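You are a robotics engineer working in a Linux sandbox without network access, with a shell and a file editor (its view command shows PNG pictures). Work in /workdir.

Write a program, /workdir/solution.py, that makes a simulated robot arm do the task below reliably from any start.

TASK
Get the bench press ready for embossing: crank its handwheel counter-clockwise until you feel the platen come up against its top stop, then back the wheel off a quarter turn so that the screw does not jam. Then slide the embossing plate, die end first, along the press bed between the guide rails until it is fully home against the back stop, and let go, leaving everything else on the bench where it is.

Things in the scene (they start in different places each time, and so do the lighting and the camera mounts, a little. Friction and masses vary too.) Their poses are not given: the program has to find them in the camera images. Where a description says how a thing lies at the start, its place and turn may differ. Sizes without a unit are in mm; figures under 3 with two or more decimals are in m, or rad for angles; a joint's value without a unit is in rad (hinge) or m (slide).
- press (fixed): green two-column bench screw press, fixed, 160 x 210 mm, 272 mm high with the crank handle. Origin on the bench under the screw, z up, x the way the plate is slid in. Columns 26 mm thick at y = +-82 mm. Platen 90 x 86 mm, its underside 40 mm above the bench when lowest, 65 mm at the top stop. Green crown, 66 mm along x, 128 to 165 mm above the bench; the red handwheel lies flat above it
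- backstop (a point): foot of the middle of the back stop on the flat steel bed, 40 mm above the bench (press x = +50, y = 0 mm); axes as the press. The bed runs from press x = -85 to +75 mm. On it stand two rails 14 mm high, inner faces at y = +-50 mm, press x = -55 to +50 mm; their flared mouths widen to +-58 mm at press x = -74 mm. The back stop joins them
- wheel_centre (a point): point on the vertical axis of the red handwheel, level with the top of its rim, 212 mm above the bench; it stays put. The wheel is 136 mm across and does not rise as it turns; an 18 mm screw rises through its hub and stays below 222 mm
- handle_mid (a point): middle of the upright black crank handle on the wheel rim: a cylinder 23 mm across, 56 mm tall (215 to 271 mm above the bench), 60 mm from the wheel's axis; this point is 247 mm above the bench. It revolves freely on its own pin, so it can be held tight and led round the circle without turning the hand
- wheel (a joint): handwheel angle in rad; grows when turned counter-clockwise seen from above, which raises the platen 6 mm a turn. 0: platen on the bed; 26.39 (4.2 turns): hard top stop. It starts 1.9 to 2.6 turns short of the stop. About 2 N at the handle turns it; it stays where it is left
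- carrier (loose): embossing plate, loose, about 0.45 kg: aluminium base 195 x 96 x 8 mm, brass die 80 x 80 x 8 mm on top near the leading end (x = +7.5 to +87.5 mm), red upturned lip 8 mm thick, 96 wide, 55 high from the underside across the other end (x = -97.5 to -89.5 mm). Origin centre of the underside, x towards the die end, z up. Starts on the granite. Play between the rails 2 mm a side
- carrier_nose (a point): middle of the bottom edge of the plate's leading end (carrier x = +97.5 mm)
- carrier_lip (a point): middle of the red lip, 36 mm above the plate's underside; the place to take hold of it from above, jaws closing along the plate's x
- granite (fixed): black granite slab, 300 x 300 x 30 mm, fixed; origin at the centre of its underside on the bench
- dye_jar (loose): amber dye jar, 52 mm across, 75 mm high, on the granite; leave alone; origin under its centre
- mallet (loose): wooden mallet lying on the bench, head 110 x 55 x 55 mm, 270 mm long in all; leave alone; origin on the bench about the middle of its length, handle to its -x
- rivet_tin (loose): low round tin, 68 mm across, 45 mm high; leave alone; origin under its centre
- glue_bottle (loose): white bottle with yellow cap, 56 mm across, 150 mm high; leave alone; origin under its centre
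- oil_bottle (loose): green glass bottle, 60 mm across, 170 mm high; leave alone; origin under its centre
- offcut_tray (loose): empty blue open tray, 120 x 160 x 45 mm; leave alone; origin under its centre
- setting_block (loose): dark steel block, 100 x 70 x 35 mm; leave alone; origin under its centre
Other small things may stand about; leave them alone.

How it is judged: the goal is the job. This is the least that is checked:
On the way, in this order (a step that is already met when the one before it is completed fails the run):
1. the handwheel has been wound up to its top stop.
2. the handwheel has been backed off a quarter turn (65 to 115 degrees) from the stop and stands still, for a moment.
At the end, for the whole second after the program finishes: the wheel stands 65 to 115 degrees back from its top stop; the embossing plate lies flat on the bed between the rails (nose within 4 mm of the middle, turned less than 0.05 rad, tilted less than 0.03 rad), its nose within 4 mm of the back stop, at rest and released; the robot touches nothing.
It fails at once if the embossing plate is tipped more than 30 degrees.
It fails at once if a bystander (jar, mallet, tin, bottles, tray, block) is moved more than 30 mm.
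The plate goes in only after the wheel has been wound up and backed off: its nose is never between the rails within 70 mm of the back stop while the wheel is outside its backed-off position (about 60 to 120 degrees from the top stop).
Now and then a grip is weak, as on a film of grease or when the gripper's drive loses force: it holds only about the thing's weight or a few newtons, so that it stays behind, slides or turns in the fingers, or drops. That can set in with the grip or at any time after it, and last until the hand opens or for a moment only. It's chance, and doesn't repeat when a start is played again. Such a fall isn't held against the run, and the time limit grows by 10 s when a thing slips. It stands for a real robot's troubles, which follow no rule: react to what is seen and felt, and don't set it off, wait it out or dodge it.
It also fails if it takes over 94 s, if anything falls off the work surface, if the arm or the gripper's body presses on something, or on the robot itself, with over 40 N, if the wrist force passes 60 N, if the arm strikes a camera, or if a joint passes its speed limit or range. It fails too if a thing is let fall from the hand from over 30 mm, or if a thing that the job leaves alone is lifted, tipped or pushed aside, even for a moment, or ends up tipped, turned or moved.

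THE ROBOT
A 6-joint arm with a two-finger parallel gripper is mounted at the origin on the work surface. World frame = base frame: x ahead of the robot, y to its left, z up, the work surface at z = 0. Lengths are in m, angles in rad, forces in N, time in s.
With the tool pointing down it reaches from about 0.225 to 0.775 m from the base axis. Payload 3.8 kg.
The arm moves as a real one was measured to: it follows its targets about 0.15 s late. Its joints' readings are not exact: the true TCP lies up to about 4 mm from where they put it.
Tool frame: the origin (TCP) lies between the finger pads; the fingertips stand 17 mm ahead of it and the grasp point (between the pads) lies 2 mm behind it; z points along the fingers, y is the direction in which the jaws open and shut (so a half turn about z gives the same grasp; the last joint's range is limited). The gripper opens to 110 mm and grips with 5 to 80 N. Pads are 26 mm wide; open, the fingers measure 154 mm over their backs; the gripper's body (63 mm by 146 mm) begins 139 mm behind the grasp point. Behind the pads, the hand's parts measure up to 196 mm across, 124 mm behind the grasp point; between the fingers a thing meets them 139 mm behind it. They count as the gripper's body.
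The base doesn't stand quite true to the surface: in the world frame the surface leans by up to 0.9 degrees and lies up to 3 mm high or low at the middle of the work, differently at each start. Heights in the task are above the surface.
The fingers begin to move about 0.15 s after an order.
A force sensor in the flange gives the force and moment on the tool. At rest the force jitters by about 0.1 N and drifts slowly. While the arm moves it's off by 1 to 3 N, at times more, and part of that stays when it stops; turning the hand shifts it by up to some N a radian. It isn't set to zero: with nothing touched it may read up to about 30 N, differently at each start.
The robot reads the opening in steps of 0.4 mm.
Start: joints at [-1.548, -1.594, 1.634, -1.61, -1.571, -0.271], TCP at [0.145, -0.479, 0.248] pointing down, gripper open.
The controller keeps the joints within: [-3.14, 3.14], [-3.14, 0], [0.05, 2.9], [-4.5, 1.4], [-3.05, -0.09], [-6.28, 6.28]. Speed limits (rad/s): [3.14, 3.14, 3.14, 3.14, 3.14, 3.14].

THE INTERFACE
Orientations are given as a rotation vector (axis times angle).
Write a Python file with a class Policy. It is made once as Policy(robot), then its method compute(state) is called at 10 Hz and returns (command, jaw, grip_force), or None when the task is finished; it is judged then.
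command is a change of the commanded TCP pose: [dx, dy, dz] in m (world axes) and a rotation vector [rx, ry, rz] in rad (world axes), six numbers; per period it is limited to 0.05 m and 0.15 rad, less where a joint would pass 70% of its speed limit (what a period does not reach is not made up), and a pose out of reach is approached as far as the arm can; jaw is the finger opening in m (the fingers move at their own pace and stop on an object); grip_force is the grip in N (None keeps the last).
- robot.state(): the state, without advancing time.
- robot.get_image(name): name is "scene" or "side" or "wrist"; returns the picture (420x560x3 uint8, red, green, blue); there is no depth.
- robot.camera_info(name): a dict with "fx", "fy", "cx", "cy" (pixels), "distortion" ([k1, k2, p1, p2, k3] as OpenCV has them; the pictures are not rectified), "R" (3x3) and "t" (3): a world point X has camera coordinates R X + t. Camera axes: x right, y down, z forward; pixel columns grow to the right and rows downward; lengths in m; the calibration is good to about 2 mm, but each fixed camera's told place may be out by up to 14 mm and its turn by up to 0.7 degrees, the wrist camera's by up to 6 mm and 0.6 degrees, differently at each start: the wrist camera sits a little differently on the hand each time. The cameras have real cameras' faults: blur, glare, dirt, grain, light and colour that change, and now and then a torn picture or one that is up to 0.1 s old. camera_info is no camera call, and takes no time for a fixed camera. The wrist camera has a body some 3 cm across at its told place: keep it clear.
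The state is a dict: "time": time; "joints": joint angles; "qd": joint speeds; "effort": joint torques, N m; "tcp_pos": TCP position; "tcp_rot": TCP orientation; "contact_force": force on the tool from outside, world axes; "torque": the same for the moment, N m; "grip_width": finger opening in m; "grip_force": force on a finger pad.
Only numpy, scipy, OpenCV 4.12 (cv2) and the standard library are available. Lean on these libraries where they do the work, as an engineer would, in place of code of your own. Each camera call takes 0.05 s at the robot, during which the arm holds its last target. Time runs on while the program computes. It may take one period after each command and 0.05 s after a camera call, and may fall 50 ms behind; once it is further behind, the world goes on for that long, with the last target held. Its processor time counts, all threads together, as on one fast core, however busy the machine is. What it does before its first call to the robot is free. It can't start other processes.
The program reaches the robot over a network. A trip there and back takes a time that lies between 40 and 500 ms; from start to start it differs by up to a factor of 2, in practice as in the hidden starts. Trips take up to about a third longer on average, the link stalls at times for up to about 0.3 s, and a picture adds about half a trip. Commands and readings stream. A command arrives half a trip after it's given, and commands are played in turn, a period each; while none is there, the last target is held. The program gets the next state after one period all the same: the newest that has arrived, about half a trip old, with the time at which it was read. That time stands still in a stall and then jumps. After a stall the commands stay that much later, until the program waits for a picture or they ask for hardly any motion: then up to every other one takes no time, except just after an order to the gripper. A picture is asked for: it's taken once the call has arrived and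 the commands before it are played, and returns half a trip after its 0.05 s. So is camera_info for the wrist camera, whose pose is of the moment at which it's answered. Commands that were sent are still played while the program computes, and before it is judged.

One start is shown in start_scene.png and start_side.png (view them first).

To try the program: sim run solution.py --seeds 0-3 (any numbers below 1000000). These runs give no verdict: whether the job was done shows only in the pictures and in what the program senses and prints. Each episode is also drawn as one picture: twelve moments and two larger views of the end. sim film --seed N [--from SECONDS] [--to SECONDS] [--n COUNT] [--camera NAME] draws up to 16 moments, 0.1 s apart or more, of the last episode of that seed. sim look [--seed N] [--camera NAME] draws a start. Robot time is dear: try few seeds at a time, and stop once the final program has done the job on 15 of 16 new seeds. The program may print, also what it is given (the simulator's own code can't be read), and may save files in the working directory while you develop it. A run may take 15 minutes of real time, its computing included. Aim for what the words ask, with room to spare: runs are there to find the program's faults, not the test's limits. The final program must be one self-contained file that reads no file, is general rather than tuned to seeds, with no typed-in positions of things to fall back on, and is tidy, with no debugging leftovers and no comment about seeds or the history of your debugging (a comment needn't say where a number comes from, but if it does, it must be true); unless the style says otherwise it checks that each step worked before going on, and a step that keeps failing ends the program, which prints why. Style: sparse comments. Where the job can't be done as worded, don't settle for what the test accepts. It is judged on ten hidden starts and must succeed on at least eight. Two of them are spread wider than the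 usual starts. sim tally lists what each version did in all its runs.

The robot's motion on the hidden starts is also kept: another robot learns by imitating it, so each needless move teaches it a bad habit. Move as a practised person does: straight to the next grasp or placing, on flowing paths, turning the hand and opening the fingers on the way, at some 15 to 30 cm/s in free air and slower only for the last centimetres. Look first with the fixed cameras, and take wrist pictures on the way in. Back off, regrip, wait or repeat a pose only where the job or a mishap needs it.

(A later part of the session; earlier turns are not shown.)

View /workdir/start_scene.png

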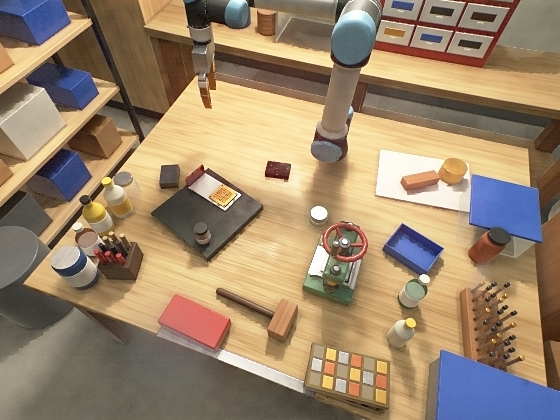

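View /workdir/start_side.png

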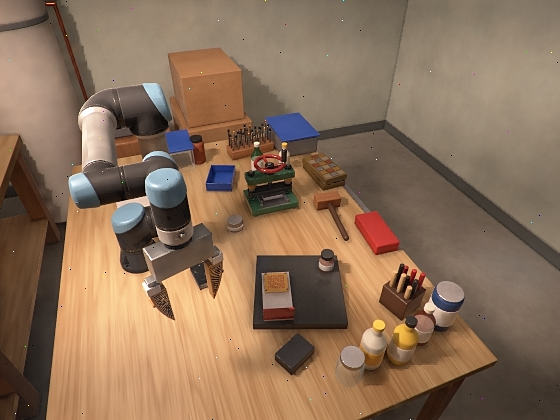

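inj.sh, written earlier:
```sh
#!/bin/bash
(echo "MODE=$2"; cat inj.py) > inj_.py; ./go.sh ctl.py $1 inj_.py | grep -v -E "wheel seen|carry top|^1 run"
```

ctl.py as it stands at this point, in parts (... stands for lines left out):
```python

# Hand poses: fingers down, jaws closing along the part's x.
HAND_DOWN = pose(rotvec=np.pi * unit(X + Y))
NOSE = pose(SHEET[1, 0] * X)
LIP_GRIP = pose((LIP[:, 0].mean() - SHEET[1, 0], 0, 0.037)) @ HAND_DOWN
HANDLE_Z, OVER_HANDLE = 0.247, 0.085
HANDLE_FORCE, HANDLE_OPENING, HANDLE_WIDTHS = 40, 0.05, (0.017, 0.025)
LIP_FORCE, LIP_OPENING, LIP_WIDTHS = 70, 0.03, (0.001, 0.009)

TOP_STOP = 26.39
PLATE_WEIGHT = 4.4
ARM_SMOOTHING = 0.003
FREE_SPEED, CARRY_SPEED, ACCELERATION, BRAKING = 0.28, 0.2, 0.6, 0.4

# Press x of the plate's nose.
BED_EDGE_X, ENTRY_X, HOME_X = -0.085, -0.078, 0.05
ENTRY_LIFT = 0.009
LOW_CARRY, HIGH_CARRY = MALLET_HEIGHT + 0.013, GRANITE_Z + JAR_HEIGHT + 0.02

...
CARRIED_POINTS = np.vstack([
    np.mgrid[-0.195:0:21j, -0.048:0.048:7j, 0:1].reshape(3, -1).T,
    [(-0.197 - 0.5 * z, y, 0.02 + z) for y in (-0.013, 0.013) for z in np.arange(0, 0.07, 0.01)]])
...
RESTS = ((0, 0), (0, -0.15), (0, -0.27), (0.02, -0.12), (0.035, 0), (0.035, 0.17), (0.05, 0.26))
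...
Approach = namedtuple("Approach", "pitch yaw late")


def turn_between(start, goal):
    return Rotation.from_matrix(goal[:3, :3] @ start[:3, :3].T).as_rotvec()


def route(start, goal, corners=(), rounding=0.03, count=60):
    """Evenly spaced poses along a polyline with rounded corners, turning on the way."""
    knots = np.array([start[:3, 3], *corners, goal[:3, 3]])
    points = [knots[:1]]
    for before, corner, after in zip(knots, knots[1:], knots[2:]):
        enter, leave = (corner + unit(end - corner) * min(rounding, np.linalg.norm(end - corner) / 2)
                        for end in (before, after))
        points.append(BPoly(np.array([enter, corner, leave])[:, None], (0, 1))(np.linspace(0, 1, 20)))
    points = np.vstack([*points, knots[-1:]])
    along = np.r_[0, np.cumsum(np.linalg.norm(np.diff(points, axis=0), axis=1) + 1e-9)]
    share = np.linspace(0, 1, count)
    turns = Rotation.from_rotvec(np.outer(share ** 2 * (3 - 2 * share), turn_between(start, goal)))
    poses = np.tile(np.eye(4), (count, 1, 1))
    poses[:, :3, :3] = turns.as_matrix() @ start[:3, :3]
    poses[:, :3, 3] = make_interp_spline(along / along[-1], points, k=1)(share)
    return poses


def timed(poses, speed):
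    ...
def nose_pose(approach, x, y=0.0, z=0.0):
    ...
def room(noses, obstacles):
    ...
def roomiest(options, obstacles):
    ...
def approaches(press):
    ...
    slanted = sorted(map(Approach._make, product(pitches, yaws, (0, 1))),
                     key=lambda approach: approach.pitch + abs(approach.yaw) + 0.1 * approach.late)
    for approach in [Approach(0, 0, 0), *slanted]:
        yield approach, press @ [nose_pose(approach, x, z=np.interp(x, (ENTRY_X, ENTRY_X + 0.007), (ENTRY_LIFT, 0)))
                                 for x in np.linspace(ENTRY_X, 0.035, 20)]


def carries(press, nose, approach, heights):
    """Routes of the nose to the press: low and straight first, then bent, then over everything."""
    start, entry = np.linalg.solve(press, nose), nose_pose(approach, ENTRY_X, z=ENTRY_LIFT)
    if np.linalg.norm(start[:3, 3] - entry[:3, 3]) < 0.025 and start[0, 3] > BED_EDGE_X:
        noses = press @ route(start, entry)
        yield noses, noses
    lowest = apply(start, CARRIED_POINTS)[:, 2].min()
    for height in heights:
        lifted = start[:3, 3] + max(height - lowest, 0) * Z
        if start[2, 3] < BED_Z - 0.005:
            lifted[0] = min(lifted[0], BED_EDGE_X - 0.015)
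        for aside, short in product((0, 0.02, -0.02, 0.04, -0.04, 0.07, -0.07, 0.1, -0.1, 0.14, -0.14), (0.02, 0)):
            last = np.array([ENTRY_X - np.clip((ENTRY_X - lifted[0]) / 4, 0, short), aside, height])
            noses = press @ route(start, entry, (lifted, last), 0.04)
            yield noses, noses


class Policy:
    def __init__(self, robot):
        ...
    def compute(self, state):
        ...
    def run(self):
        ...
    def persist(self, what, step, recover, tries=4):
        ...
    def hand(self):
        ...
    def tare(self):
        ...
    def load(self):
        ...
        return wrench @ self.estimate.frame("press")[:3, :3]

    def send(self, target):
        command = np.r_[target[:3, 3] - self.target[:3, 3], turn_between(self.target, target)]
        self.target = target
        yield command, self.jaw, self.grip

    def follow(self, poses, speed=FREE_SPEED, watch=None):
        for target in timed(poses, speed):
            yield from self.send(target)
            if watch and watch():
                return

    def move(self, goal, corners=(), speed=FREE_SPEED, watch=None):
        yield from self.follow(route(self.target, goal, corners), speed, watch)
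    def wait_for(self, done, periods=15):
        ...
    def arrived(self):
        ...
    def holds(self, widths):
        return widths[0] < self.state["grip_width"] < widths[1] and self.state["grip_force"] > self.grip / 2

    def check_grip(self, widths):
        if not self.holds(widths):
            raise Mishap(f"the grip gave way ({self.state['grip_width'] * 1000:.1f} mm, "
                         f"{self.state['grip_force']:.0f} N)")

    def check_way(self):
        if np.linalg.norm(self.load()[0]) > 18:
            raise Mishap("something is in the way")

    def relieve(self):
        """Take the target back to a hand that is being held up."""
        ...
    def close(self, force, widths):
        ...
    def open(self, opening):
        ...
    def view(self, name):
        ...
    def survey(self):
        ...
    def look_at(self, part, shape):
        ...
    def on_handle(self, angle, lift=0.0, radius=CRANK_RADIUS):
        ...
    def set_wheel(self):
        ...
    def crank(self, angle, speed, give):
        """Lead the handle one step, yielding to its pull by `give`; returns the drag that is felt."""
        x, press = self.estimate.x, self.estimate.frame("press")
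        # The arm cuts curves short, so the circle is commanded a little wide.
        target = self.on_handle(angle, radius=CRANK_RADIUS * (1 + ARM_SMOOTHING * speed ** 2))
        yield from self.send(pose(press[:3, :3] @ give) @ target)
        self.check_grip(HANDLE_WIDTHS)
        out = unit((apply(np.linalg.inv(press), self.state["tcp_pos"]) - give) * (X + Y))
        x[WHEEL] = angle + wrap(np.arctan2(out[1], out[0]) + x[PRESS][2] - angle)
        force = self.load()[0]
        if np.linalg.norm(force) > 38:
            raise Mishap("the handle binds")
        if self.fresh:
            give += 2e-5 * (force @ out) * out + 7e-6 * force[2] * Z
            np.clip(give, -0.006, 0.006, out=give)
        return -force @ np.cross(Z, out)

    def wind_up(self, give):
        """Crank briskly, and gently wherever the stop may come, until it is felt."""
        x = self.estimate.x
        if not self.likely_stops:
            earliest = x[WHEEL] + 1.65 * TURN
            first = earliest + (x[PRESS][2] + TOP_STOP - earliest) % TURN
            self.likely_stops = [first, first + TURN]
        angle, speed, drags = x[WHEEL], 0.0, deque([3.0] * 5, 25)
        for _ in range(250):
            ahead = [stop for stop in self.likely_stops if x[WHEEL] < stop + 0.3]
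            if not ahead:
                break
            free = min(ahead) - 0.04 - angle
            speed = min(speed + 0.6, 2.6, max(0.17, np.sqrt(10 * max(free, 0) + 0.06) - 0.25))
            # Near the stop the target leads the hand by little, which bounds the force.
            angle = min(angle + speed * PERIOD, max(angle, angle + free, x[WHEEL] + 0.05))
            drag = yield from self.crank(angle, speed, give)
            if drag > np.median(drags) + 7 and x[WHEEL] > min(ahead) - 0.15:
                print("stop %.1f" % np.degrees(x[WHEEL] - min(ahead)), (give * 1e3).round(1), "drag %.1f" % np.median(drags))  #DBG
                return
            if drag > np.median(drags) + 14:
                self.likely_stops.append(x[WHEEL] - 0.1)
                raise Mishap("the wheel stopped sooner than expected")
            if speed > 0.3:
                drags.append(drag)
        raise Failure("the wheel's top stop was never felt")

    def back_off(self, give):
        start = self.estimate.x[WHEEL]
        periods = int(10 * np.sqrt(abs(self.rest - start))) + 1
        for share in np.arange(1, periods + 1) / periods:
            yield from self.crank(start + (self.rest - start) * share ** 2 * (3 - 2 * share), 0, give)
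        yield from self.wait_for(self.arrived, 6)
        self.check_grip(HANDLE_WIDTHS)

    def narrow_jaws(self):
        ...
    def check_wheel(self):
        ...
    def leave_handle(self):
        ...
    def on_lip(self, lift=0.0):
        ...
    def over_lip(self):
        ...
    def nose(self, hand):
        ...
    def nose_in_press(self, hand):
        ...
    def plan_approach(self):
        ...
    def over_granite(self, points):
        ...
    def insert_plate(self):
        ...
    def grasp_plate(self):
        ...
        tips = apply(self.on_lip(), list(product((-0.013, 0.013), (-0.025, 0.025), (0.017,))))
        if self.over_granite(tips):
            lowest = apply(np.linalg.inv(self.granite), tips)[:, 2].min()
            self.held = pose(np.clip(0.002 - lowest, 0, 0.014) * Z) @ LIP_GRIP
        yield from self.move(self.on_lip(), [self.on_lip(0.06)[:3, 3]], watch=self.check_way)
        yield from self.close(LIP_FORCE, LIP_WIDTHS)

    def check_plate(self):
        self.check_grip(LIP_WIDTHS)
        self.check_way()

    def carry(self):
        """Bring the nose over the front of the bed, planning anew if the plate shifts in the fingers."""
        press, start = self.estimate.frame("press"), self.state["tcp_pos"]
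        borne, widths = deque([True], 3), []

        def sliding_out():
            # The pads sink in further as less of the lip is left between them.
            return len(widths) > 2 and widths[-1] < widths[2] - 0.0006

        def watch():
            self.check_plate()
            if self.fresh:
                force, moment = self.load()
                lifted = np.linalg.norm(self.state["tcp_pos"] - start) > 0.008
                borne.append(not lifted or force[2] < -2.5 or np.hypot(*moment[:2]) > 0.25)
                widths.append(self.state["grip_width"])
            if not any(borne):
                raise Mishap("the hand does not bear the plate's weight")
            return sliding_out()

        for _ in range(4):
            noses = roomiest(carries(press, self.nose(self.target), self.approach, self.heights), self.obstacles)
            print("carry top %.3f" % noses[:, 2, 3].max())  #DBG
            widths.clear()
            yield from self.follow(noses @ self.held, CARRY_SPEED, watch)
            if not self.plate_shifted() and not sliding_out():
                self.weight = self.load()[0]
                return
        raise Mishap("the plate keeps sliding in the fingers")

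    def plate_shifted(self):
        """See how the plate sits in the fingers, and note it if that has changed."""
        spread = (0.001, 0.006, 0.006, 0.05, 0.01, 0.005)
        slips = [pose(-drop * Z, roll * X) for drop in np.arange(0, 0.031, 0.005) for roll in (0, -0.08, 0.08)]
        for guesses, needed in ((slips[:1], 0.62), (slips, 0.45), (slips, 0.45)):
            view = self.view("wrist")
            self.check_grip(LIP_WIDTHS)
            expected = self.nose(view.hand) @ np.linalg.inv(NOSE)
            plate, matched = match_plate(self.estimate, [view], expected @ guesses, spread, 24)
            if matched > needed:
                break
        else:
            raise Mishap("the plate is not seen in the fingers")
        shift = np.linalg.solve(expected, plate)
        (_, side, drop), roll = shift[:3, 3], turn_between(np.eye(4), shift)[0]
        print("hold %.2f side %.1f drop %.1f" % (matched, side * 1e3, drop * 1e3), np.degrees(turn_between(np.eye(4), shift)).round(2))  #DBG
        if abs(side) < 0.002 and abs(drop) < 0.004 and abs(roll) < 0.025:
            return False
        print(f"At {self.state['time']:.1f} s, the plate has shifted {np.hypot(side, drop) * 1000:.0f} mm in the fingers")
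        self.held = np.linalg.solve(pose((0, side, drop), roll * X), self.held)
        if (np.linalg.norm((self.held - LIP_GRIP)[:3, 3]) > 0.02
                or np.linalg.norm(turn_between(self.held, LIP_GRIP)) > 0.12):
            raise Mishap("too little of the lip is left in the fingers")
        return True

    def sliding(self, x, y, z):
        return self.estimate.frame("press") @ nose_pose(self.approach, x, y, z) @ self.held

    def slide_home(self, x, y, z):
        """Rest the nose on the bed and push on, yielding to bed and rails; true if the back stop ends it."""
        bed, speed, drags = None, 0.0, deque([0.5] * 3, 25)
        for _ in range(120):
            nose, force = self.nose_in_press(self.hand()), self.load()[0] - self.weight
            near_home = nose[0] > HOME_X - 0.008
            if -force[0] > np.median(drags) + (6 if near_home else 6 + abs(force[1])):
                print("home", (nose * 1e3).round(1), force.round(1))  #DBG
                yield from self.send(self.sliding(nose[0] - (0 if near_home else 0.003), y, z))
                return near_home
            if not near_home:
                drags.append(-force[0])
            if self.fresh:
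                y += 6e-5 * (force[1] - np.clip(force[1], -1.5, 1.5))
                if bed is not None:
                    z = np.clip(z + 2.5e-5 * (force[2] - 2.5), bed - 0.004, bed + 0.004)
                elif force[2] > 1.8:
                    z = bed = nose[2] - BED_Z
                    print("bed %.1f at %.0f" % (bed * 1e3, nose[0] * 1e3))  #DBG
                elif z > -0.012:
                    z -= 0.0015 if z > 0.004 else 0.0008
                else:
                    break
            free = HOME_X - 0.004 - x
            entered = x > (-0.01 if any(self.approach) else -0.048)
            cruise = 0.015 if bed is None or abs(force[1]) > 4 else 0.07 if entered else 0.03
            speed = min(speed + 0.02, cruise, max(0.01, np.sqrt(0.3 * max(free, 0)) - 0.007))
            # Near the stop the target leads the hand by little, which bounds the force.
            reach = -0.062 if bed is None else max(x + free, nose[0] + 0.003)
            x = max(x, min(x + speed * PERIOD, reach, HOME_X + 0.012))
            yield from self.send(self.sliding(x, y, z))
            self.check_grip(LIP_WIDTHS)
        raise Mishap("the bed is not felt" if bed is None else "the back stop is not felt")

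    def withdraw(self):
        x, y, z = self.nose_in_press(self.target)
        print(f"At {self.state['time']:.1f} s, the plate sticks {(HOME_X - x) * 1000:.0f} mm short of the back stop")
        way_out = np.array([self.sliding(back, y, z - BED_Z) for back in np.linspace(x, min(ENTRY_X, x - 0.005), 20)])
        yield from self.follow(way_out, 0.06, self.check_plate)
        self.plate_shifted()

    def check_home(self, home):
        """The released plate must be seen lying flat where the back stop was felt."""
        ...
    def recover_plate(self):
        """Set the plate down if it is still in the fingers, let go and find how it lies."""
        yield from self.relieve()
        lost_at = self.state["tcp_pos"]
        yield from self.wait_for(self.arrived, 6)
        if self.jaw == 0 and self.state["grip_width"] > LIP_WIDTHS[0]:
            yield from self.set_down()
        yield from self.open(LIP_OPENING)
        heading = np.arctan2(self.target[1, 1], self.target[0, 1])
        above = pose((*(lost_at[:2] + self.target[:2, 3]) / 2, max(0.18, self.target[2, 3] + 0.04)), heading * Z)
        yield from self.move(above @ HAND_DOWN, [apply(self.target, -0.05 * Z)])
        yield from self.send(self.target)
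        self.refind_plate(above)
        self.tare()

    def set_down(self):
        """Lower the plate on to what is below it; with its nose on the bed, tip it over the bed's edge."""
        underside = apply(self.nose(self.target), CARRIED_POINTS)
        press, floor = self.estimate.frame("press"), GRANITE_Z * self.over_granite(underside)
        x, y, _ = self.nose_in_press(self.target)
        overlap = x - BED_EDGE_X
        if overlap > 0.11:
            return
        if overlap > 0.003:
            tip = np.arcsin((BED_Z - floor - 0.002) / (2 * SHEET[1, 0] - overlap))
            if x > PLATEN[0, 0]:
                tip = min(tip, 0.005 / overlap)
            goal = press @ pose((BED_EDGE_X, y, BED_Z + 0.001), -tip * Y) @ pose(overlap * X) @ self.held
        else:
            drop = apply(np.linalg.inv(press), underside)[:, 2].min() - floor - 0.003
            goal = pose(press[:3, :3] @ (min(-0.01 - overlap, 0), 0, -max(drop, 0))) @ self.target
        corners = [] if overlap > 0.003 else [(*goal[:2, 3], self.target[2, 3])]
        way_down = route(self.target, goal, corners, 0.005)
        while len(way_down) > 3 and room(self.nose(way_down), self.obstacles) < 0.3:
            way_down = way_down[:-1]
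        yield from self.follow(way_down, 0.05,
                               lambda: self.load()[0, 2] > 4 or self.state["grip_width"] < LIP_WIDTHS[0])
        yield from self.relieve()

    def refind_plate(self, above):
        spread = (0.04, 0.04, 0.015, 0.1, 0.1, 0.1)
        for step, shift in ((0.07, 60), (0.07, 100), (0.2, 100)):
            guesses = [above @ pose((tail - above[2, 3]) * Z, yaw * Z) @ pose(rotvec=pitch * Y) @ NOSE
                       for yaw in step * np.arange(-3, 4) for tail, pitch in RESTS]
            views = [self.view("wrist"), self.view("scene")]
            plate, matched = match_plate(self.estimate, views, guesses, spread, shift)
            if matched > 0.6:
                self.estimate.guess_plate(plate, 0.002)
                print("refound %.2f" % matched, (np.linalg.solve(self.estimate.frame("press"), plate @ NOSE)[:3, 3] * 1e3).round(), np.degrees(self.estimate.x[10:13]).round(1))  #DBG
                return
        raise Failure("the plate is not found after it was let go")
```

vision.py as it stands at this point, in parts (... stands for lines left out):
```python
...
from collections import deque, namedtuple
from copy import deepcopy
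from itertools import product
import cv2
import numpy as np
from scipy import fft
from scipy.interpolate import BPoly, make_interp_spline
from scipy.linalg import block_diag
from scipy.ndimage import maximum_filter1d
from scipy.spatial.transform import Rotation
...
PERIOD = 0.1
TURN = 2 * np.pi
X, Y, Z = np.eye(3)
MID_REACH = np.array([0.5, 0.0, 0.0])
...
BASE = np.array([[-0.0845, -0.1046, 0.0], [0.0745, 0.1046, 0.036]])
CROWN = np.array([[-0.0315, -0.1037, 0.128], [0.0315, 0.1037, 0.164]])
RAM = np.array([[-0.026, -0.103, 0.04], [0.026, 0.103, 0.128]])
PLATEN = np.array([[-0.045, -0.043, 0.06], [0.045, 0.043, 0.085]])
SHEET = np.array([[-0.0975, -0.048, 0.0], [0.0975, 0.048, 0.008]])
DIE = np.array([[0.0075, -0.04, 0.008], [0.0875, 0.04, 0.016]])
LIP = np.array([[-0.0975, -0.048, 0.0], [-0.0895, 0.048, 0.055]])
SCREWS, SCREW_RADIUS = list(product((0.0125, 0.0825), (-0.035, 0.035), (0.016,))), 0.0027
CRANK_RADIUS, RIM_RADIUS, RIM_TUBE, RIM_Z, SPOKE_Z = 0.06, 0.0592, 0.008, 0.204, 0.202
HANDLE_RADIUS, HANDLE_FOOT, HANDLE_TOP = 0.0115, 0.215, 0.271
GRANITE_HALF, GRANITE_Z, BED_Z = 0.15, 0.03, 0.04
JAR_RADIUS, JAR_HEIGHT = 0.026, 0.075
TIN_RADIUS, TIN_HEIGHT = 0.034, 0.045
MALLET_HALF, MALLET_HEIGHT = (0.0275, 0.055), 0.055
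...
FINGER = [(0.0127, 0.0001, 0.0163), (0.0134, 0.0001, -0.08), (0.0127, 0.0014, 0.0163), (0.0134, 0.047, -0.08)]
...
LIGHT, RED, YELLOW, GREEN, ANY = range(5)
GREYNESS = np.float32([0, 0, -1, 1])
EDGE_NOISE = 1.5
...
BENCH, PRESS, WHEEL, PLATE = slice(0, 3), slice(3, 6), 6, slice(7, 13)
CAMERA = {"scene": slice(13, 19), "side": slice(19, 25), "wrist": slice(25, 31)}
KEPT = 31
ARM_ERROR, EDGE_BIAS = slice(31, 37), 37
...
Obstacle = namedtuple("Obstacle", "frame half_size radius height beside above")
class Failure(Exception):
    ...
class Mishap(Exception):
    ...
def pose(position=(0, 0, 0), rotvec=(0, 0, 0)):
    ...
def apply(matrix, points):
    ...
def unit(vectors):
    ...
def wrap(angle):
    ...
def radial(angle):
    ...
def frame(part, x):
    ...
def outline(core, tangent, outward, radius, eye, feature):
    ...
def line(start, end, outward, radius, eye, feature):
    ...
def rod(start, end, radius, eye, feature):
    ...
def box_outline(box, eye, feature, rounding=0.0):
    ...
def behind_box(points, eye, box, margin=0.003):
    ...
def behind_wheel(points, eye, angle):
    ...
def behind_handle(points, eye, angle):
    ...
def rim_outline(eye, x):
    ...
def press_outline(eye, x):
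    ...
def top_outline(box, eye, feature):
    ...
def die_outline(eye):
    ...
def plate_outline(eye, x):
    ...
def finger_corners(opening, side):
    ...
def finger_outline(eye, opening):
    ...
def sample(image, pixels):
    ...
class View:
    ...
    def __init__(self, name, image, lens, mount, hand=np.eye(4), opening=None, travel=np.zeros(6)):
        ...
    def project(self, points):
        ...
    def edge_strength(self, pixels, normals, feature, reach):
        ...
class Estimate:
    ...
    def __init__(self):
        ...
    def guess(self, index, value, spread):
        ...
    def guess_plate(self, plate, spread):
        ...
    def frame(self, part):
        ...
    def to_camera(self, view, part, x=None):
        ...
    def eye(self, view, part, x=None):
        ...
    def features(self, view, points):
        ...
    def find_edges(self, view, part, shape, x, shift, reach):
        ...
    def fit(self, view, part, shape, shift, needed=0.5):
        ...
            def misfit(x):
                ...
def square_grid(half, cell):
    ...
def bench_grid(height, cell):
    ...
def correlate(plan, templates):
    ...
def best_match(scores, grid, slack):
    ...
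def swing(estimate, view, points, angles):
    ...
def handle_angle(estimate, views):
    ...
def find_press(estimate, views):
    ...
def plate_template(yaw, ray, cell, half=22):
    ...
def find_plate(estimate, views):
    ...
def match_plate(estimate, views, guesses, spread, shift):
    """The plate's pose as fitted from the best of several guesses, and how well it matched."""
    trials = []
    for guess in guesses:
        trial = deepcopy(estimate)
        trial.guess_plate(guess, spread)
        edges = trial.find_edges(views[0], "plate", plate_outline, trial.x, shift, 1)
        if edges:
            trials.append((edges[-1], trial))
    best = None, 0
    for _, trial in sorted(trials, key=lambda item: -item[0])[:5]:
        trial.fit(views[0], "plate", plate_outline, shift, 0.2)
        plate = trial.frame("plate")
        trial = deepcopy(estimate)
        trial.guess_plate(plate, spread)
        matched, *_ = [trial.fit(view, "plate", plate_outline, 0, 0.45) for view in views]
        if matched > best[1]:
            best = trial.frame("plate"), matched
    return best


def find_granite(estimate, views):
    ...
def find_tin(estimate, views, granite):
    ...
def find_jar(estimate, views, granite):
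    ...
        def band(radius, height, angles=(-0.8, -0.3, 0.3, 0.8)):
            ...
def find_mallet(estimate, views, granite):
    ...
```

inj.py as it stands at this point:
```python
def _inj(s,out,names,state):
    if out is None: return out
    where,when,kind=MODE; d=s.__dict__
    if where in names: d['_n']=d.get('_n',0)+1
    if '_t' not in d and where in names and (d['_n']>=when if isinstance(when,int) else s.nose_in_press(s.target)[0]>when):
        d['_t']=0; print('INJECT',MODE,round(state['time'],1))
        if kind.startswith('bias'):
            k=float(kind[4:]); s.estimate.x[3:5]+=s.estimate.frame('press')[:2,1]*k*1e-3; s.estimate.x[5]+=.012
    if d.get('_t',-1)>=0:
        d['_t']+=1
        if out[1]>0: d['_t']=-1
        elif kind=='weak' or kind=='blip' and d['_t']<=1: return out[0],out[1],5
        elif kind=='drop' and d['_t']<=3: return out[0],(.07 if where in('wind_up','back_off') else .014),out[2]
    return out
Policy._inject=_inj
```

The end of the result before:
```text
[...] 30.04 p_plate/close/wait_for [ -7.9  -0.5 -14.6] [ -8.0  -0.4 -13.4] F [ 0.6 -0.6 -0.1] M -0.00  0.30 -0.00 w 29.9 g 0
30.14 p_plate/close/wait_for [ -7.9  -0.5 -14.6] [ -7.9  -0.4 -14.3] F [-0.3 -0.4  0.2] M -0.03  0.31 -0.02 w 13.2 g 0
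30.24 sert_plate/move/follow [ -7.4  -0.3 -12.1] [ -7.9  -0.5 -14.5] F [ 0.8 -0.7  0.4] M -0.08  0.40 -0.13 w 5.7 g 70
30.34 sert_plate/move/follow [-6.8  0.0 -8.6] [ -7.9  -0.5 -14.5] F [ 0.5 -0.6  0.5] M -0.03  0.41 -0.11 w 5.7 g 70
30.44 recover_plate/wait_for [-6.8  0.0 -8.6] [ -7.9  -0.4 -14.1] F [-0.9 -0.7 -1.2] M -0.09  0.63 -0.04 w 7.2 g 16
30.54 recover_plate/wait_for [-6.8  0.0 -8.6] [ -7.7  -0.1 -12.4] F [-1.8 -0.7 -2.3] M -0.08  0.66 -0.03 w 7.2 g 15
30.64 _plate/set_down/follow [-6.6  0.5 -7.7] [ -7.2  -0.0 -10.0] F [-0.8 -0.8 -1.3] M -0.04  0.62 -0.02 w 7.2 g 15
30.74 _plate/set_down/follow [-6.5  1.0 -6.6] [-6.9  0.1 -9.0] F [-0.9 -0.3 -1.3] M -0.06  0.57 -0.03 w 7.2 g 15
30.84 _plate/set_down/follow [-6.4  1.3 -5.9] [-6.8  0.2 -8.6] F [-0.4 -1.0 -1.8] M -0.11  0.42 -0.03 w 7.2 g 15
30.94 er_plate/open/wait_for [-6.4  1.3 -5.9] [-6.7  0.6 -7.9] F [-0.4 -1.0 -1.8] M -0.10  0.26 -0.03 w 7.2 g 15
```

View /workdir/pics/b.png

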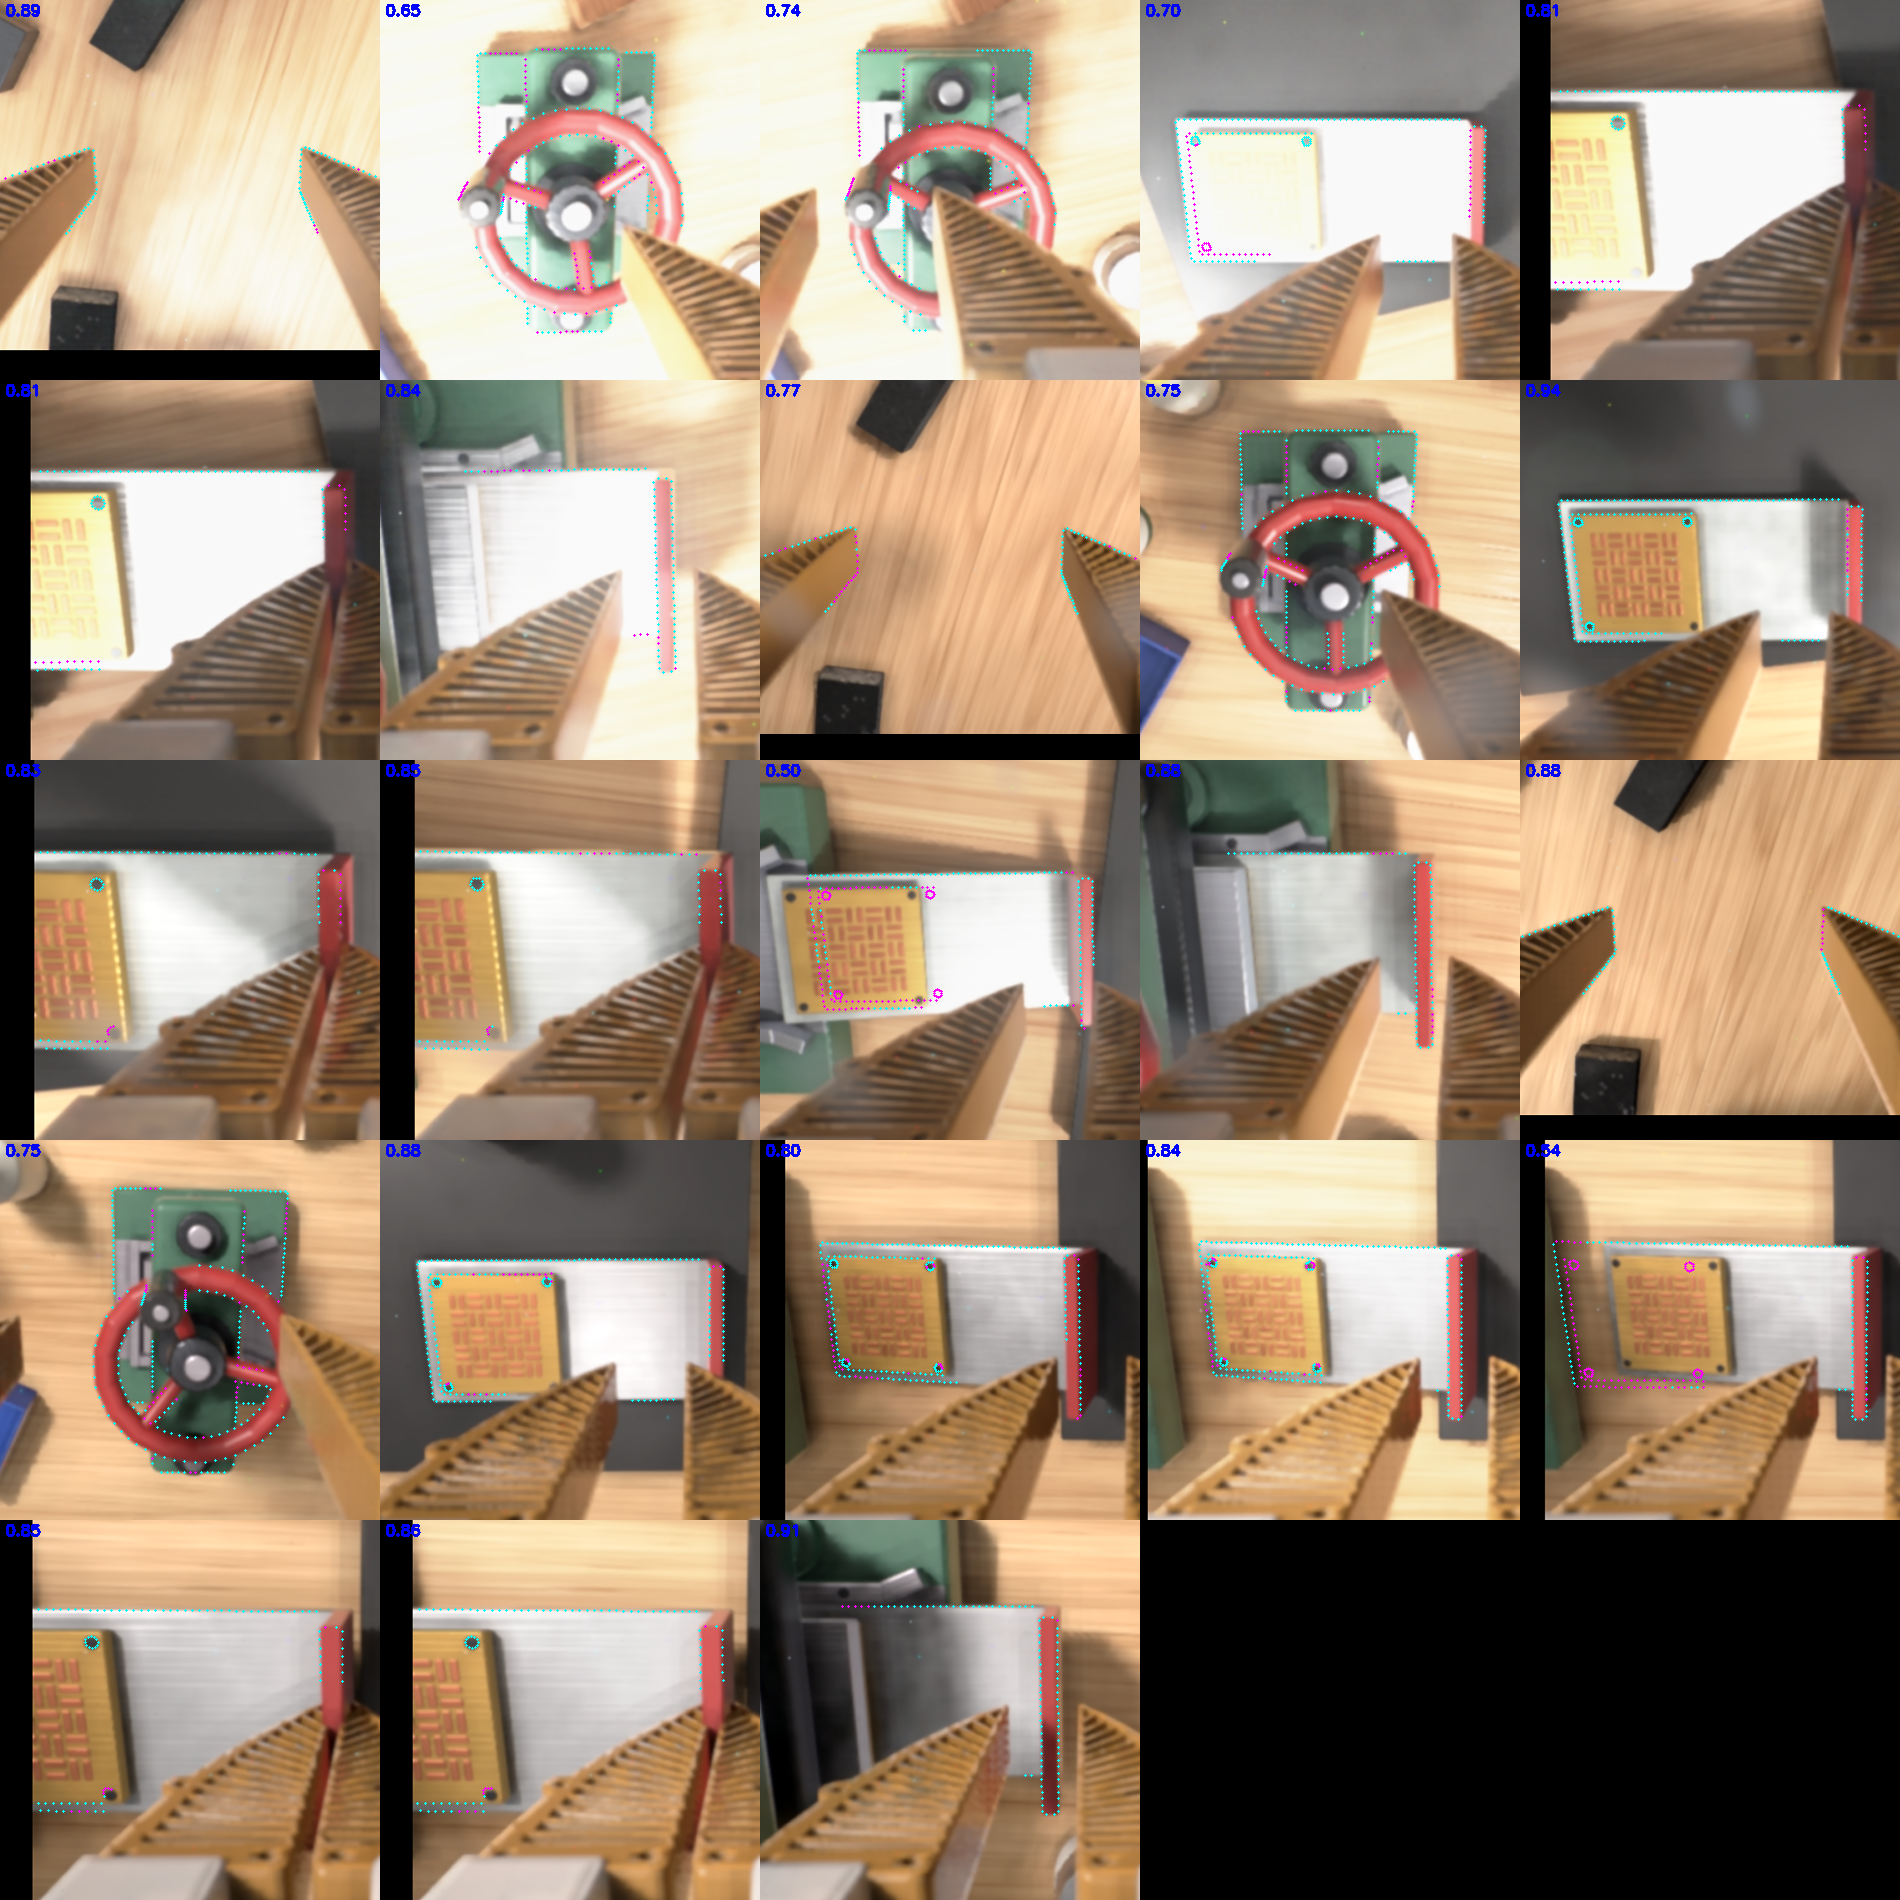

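```bash
cd /workdir; python3 - <<'E'
s=open('ctl.py').read()
def between(a,b,new):
    global s
    i=s.index(a); j=s.index(b,i) if b else len(s); s=s[:i]+new+s[j:]
def rep(a,b):
    global s
    assert a in s,a
    s=s.replace(a,b)
rep("(0.001, 0.009)","(0.002, 0.009)")
rep("tries=4","tries=6")
rep("def route(start, goal, corners=(), rounding=0.03, count=60):","def route(start, goal, corners=(), roundings=(0.03,), count=60):")
rep("for before, corner, after in zip(knots, knots[1:], knots[2:]):","for before, corner, after, rounding in zip(knots, knots[1:], knots[2:], roundings):")
between("def carries","class Policy",'''def carries(press, nose, approach, heights, bends):
    """Routes of the nose to the press: straight first, then bent, at each height in turn."""
    start, entry = np.linalg.solve(press, nose), nose_pose(approach, ENTRY_X, z=ENTRY_LIFT)
    if np.linalg.norm(start[:3, 3] - entry[:3, 3]) < 0.025 and start[0, 3] > BED_EDGE_X:
        yield press @ route(start, entry)
    lowest = apply(start, CARRIED_POINTS)[:, 2].min()
    detours = [(0.5, 0), *((share, side * bend) for bend in bends for side in (1, -1) for share in (0.5, 0.85, 0.2))]
    for height in heights:
        lifted, last = start[:3, 3] + max(height - lowest, 0) * Z, np.array([ENTRY_X - 0.013, 0, height])
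        if start[2, 3] < BED_Z - 0.005:
            lifted[0] = min(lifted[0], BED_EDGE_X - 0.009)
        for share, bend in detours:
            middle = lifted + share * (last - lifted) + bend * Y
            yield press @ route(start, entry, (lifted, middle, last), (0.04, 0.1, 0.04))


def plan_carry(press, nose, approach, heights, obstacles):
    """Go round other things where a slight bend does it, and over them otherwise."""
    walls = [obstacle._replace(height=1.0) for obstacle in obstacles]
    for noses in carries(press, nose, approach, heights[:1], (0.02, 0.04, 0.06)):
        if room(noses, walls) >= 1:
            return noses
    routes = carries(press, nose, approach, heights, (0.02, 0.04, 0.07, 0.1, 0.14))
    return roomiest(((noses, noses) for noses in routes), obstacles)


''')
between("    def holds","    def check_way",'''    def holds(self, widths, share=0.85):
        return widths[0] < self.state["grip_width"] < widths[1] and self.state["grip_force"] > share * self.grip

    def check_grip(self, widths, share=0.85):
        if not self.holds(widths, share):
            raise Mishap(f"the grip gave way ({self.state['grip_width'] * 1000:.1f} mm, "
                         f"{self.state['grip_force']:.0f} N)")

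''')
rep('''        self.check_grip(HANDLE_WIDTHS)
        out =''','''        self.check_grip(HANDLE_WIDTHS, 0.6)
        out =''')
between("    def check_plate","    def sliding(self",'''    def check_plate(self):
        self.check_grip(LIP_WIDTHS, 0.4)
        self.check_way()

    def carry(self):
        """Bring the nose over the front of the bed, planning anew if the plate shifts in the fingers."""
        press, start = self.estimate.frame("press"), self.state["tcp_pos"]
        borne, widths = [], []

        def slipping():
            self.check_way()
            if self.fresh:
                force, moment = self.load()
                lifted = np.linalg.norm(self.state["tcp_pos"] - start) > 0.008
                borne.append(not lifted or force[2] < -2.5 or np.hypot(*moment[:2]) > 0.25)
                widths.append(self.state["grip_width"])
            # The pads sink in further as less of the lip is left between them.
            return not self.holds(LIP_WIDTHS) or len(widths) > 2 and (widths[-1] < widths[2] - 0.0006
                                                                      or not any(borne[-3:]))

        for _ in range(4):
            noses = plan_carry(press, self.nose(self.target), self.approach, self.heights, self.obstacles)
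            print("carry top %.3f" % noses[:, 2, 3].max())  #DBG
            widths.clear()
            there = yield from self.follow(noses @ self.held, CARRY_SPEED, slipping)
            shifted = self.measure_hold()
            self.check_grip(LIP_WIDTHS)
            if shifted is None:
                raise Mishap("the plate is not seen in the fingers")
            if there and not shifted:
                self.weight = self.load()[0]
                return
            if (np.linalg.norm((self.held - LIP_GRIP)[:3, 3]) > 0.02
                    or np.linalg.norm(turn_between(self.held, LIP_GRIP)) > 0.12):
                raise Mishap("too little of the lip is left in the fingers")
        raise Mishap("the plate keeps sliding in the fingers")

    def measure_hold(self):
        """Note how the plate sits in the fingers; returns whether that has changed, or None if it is not seen."""
        spread = (0.001, 0.006, 0.006, 0.05, 0.01, 0.005)
        slips = [pose(-drop * Z, roll * X) for drop in np.arange(0, 0.031, 0.005) for roll in (0, -0.08, 0.08)]
        for guesses, needed in ((slips[:1], 0.62), (slips, 0.5), (slips, 0.45)):
            view = self.view("wrist")
            if self.state["grip_width"] < LIP_WIDTHS[0]:
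                return None
            expected = self.nose(view.hand) @ np.linalg.inv(NOSE)
            plate, matched = match_plate(self.estimate, [view], expected @ guesses, spread, 24)
            if matched > needed:
                break
        else:
            return None
        shift = np.linalg.solve(expected, plate)
        seen = np.array([*shift[1:3, 3], turn_between(np.eye(4), shift)[0]])
        print("hold %.2f" % matched, (seen * 1e3).round(1))  #DBG
        side, drop, roll = slip = seen * (abs(seen) > (0.003, 0.005, 0.028))
        if slip.any():
            print(f"At {self.state['time']:.1f} s, the plate has shifted {np.hypot(side, drop) * 1000:.0f} mm "
                  f"and {abs(np.degrees(roll)):.0f} degrees in the fingers")
            self.held = np.linalg.solve(pose((0, side, drop), roll * X), self.held)
        return slip.any()

''')
rep('''            if watch and watch():
                return
''','''            if watch and watch():
                return False
        return True
''')
rep('''    def follow(self, poses, speed=FREE_SPEED, watch=None):
''','''    def follow(self, poses, speed=FREE_SPEED, watch=None):
        """Returns whether the end was reached before `watch` called a halt."""
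''')
between("    def slide_home","    def withdraw",'''    def slide_home(self, x, y, z):
        """Rest the nose on the bed and push on, yielding to bed and rails; true if the back stop ends it."""
        bed, speed, weak, drags = None, 0.0, 0, deque([0.5] * 3, 25)
        for _ in range(130):
            nose = self.nose_in_press(self.hand())
            push, side, support = self.load()[0] - self.weight
            near_home, rubbing = nose[0] > HOME_X - 0.008, abs(side) + abs(support - 2.5) / 2
            if -push > np.median(drags) + 6 + (0 if near_home else min(rubbing, 12)):
                print("home", (nose * 1e3).round(1), np.round((push, side, support), 1))  #DBG
                yield from self.send(self.sliding(nose[0] - (0 if near_home else 0.003), y, z))
                return near_home
            if not near_home:
                drags.append(-push)
            if self.fresh:
                y += 6e-5 * (side - np.clip(side, -1.5, 1.5))
                if bed is not None:
                    rise = 2.5e-5 * (support - 2.5) + 1e-4 * np.clip(support - 7, 0, 6)
                    z = np.clip(z + rise, bed - 0.004, bed + 0.018)
                elif support > 1.8:
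                    z = bed = nose[2] - BED_Z
                    print("bed %.1f at %.0f" % (bed * 1e3, nose[0] * 1e3))  #DBG
                elif z > -0.012:
                    z -= 0.0015 if z > 0.004 else 0.0008
                else:
                    break
            weak = 0 if self.holds(LIP_WIDTHS, 0.4) else weak + 1
            if weak > 2:
                self.check_grip(LIP_WIDTHS)
            free = HOME_X - 0.004 - x
            entered = x > (-0.01 if any(self.approach) else -0.045)
            cruise = 0.012 if bed is None or rubbing > 4 or weak else 0.07 if entered else 0.03
            speed = min(speed + 0.02, cruise, max(0.01, np.sqrt(0.3 * max(free, 0)) - 0.007))
            reach = -0.062 if bed is None else max(x + free, nose[0] + MAX_LEAD)
            x = max(x, min(x + speed * PERIOD, reach, HOME_X + 0.012))
            yield from self.send(self.sliding(x, y, z))
        raise Mishap("the bed is not felt" if bed is None else "the back stop is not felt")

''')
rep("            # Near the stop the target leads the hand by little, which bounds the force.\n","")
rep("x[WHEEL] + 0.05))","x[WHEEL] + MAX_LEAD / CRANK_RADIUS))")
rep("FREE_SPEED, CARRY","# Near a stop the target leads the hand by no more than this, which bounds the force however late the readings are.\nMAX_LEAD = 0.003\nFREE_SPEED, CARRY")
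rep('''        if self.jaw == 0 and self.state["grip_width"] > LIP_WIDTHS[0]:
            yield from self.set_down()
''','''        if self.jaw == 0:
            yield from self.set_down()
''')
between("    def set_down","    def refind_plate",'''    def set_down(self):
        def landed():
            return self.load()[0, 2] > 4 or self.state["grip_width"] < LIP_WIDTHS[0]

        for _ in range(3):
            # A firm grip does not give on touching down, so the plate must be seen or lowered very slowly.
            firm = self.holds(LIP_WIDTHS)
            speed = 0.006 if firm and self.measure_hold() is None else 0.05
            if landed() or (yield from self.follow(self.way_down(), speed,
                                                   lambda: landed() or self.holds(LIP_WIDTHS) != firm)):
                break
        yield from self.relieve()

    def way_down(self):
        """On to what is below the plate; with its nose on the bed, tipped over the bed's edge."""
        underside = apply(self.nose(self.target), CARRIED_POINTS)
        press, floor = self.estimate.frame("press"), GRANITE_Z * self.over_granite(underside)
        x, y, z = self.nose_in_press(self.target)
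        overlap = x - BED_EDGE_X
        if overlap > 0.11:
            poses = route(self.target, self.target)
        elif overlap > 0.005 and abs(y) < 0.008 and z > BED_Z - 0.006:
            tip = np.arcsin((BED_Z - floor - 0.002) / (2 * SHEET[1, 0] - overlap))
            if x > PLATEN[0, 0]:
                tip = min(tip, 0.005 / overlap)
            tipped = pose((BED_EDGE_X, y, BED_Z + 0.001), -tip * Y) @ pose(overlap * X)
            poses = route(self.target, press @ tipped @ self.held)
        else:
            drop = apply(np.linalg.inv(press), underside)[:, 2].min() - floor - 0.004
            goal = pose(press[:3, :3] @ (min(-0.01 - overlap, 0), 0, -max(drop, 0))) @ self.target
            poses = route(self.target, goal, [(*goal[:2, 3], self.target[2, 3])], [0.005])
        while len(poses) > 3 and room(self.nose(poses), self.obstacles) < 0.3:
            poses = poses[:-1]
        return poses

''')
rep("for step, shift in ((0.07, 60), (0.07, 100), (0.2, 100)):","for step, shift, needed in ((0.07, 60, 0.7), (0.07, 100, 0.64), (0.18, 100, 0.62), (0.05, 100, 0.56)):")
rep("if matched > 0.6:","if matched > needed:")
open('ctl.py','w').write(s)
s=open('vision.py').read()
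rep("[:5]:","[:8]:")
rep('''            best = trial.frame("plate"), matched
''','''            best = trial.frame("plate"), matched
        if matched > 0.82:
            break
''')
open('vision.py','w').write(s)
E
./inj.sh 10 "('grasp_plate',1,'none')" >/dev/null & wait
sed -i "s/if kind.startswith('bias'):/if kind.startswith('bias'):/" inj.py
./inj.sh 11 "('slide_home',1,'bias5')"; ./inj.sh 12 "('slide_home',1,'bias-4')"; ./inj.sh 13 "('carry',-.17,'blip')"; ./inj.sh 16 "('slide_home',-.03,'blip')"; ./inj.sh 17 "('carry',-.095,'weak')"; ./inj.sh 18 "('carry',-.16,'drop')"; ./inj.sh 19 "('slide_home',.03,'weak')"
```

```text
seed 11: ran (28.62 s, 0.4 s of it while the program computed)
  peaks : {'wrist_N': 20.52, 'joint_speed': 0.26}
    stop 0.9 [-0.5  0.3  0.1] drag 3.1
    approach [0. 0.] 0 jar True
    hold 0.79 [-0.5 -0.3  4.8]
    INJECT ('slide_home', 1, 'bias5') 20.8
    bed 1.1 at -71
    home [50.  -3.5 40.4] [-8.6 -0.6  4.8]
    final 0.95 [-0.8 -1.7 -0.7] [ 0.07  0.36 -0.81]
    Done: the wheel is a quarter turn off its top stop and the plate is home.
seed 12: ran (29.13 s, 0.38 s of it while the program computed)
  peaks : {'wrist_N': 20.17, 'joint_speed': 0.23}
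    stop 0.9 [-1.8 -0.5 -0.8] drag 3.5
    approach [0. 0.] 0 jar True
    hold 0.85 [ 0.1 -1.5 -6.5]
    INJECT ('slide_home', 1, 'bias-4') 22.0
    bed 0.4 at -70
    home [48.3  2.  39.4] [-10.9   3.9   4.7]
    final 0.94 [-0.1  2.2  0.2] [ 0.28 -0.2   0.15]
    Done: the wheel is a quarter turn off its top stop and the plate is home.
seed 13: ran (35.41 s, 2.31 s of it while the program computed)
  peaks : {'wrist_N': 23.76, 'joint_speed': 0.26}
    stop 0.6 [-2.5  0.2  0. ] drag 3.3
    approach [0. 0.] 0 jar True
    INJECT ('carry', -0.17, 'blip') 20.4
    hold 0.49 [  0.8 -25.7 104.3]
    At 21.4 s, the plate has shifted 26 mm and 6 degrees in the fingers
    At 21.4 s, inserting the plate: the grip gave way (15.5 mm, 5 N)
    hold 0.68 [  4.4   9.  -43.8]
    At 22.2 s, the plate has shifted 10 mm and 3 degrees in the fingers
    refound 0.87 [-161.    5.    0.] [-0.9 11.1 88.2]
    hold 0.92 [  1.9  -1.5 -19.2]
    bed 0.5 at -70
    home [48.7  0.1 40. ] [-8.4  1.3  4.7]
    final 0.91 [0.5 3.7 0.8] [ 0.16 -0.4   0.57]
    Done: the wheel is a quarter turn off its top stop and the plate is home.
seed 16: ran (27.37 s, 0.39 s of it while the program computed)
  peaks : {'wrist_N': 18.14, 'joint_speed': 0.25}
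    stop 0.6 [-1.6 -0.   0.1] drag 3.2
    approach [0. 0.] 0 jar True
    hold 0.83 [  0.6  -1.3 -10.5]
    bed 1.0 at -71
    INJECT ('slide_home', -0.03, 'blip') 22.2
    home [49.9  0.2 40.2] [-11.4   3.    5. ]
    final 0.89 [-0.2  2.   0.6] [ 0.05 -0.26  0.23]
    Done: the wheel is a quarter turn off its top stop and the plate is home.
seed 17: ran (41.71 s, 3.04 s of it while the program computed)
  peaks : {'wrist_N': 15.53, 'joint_speed': 0.24}
    stop 0.4 [-0.3  0.2 -0.2] drag 3.5
    approach [0. 0.] 0 jar True
    hold 0.91 [  0.8  -3.4 -10.4]
    At 19.8 s, inserting the plate: the grip gave way (6.0 mm, 34 N)
    refound 0.90 [-421.  134.   30.] [-0.5 -0.6 79. ]
    INJECT ('carry', -0.095, 'weak') 26.4
    hold 0.48 [ -1.2 -11.3   5.7]
    At 27.4 s, the plate has shifted 11 mm and 0 degrees in the fingers
    At 27.4 s, inserting the plate: the grip gave way (15.1 mm, 4 N)
    refound 0.88 [-97.   2.  -2.] [ 0.  -0.6 86.8]
    hold 0.91 [ 0.6  0.3 -3. ]
    bed -1.2 at -67
    home [49.5  0.1 37.7] [-12.    1.7   4.3]
    final 0.74 [-1.1  1.5  0. ] [0.13 0.12 0.22]
    Done: the wheel is a quarter turn off its top stop and the plate is home.
seed 18: ran (35.7 s, 2.68 s of it while the program computed)
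  peaks : {'wrist_N': 27.55, 'joint_speed': 0.25}
    stop 0.8 [-2.7  0.1  0.2] drag 3.5
    approach [0. 0.] 0 jar True
    INJECT ('carry', -0.16, 'drop') 20.4
    hold 0.57 [  0.6   6.6 -12.7]
    At 21.1 s, the plate has shifted 7 mm and 0 degrees in the fingers
    At 21.1 s, inserting the plate: the grip gave way (14.0 mm, 0 N)
    hold 0.55 [   1.7  -34.3 -199.7]
    At 22.1 s, the plate has shifted 34 mm and 11 degrees in the fingers
    hold 0.57 [ 1.   2.9 45.1]
    At 23.0 s, the plate has shifted 0 mm and 3 degrees in the fingers
    refound 0.88 [-116.    9.    4.] [-3.7 10.9 81. ]
    hold 0.70 [-0.4  0.5  5.6]
    bed 0.6 at -70
    home [48.5 -0.  39.9] [-7.9  0.7  3.7]
    final 0.90 [-0.9 -1.2  0.5] [-0.24  0.08 -0.12]
    Done: the wheel is a quarter turn off its top stop and the plate is home.
seed 19: ran (33.15 s, 0.88 s of it while the program computed)
  peaks : {'wrist_N': 16.72, 'joint_speed': 0.24}
    stop 0.5 [-1.7  0.6  0. ] drag 3.5
    approach [0. 0.] 0 jar True
    hold 0.92 [  0.8  -2.6 -10.5]
    bed 1.1 at -71
    INJECT ('slide_home', 0.03, 'weak') 24.0
    At 24.3 s, inserting the plate: the grip gave way (7.6 mm, 5 N)
    refound 0.93 [34.  1. 38.] [ 0.4 -0.7 78.8]
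    bed -2.5 at 33
    home [49.2  1.2 37.1] [-9.9  1.2  5.2]
    final 0.94 [-0.3  0.5  0.4] [ 0.05 -0.04 -0.08]
    Done: the wheel is a quarter turn off its top stop and the plate is home.
```

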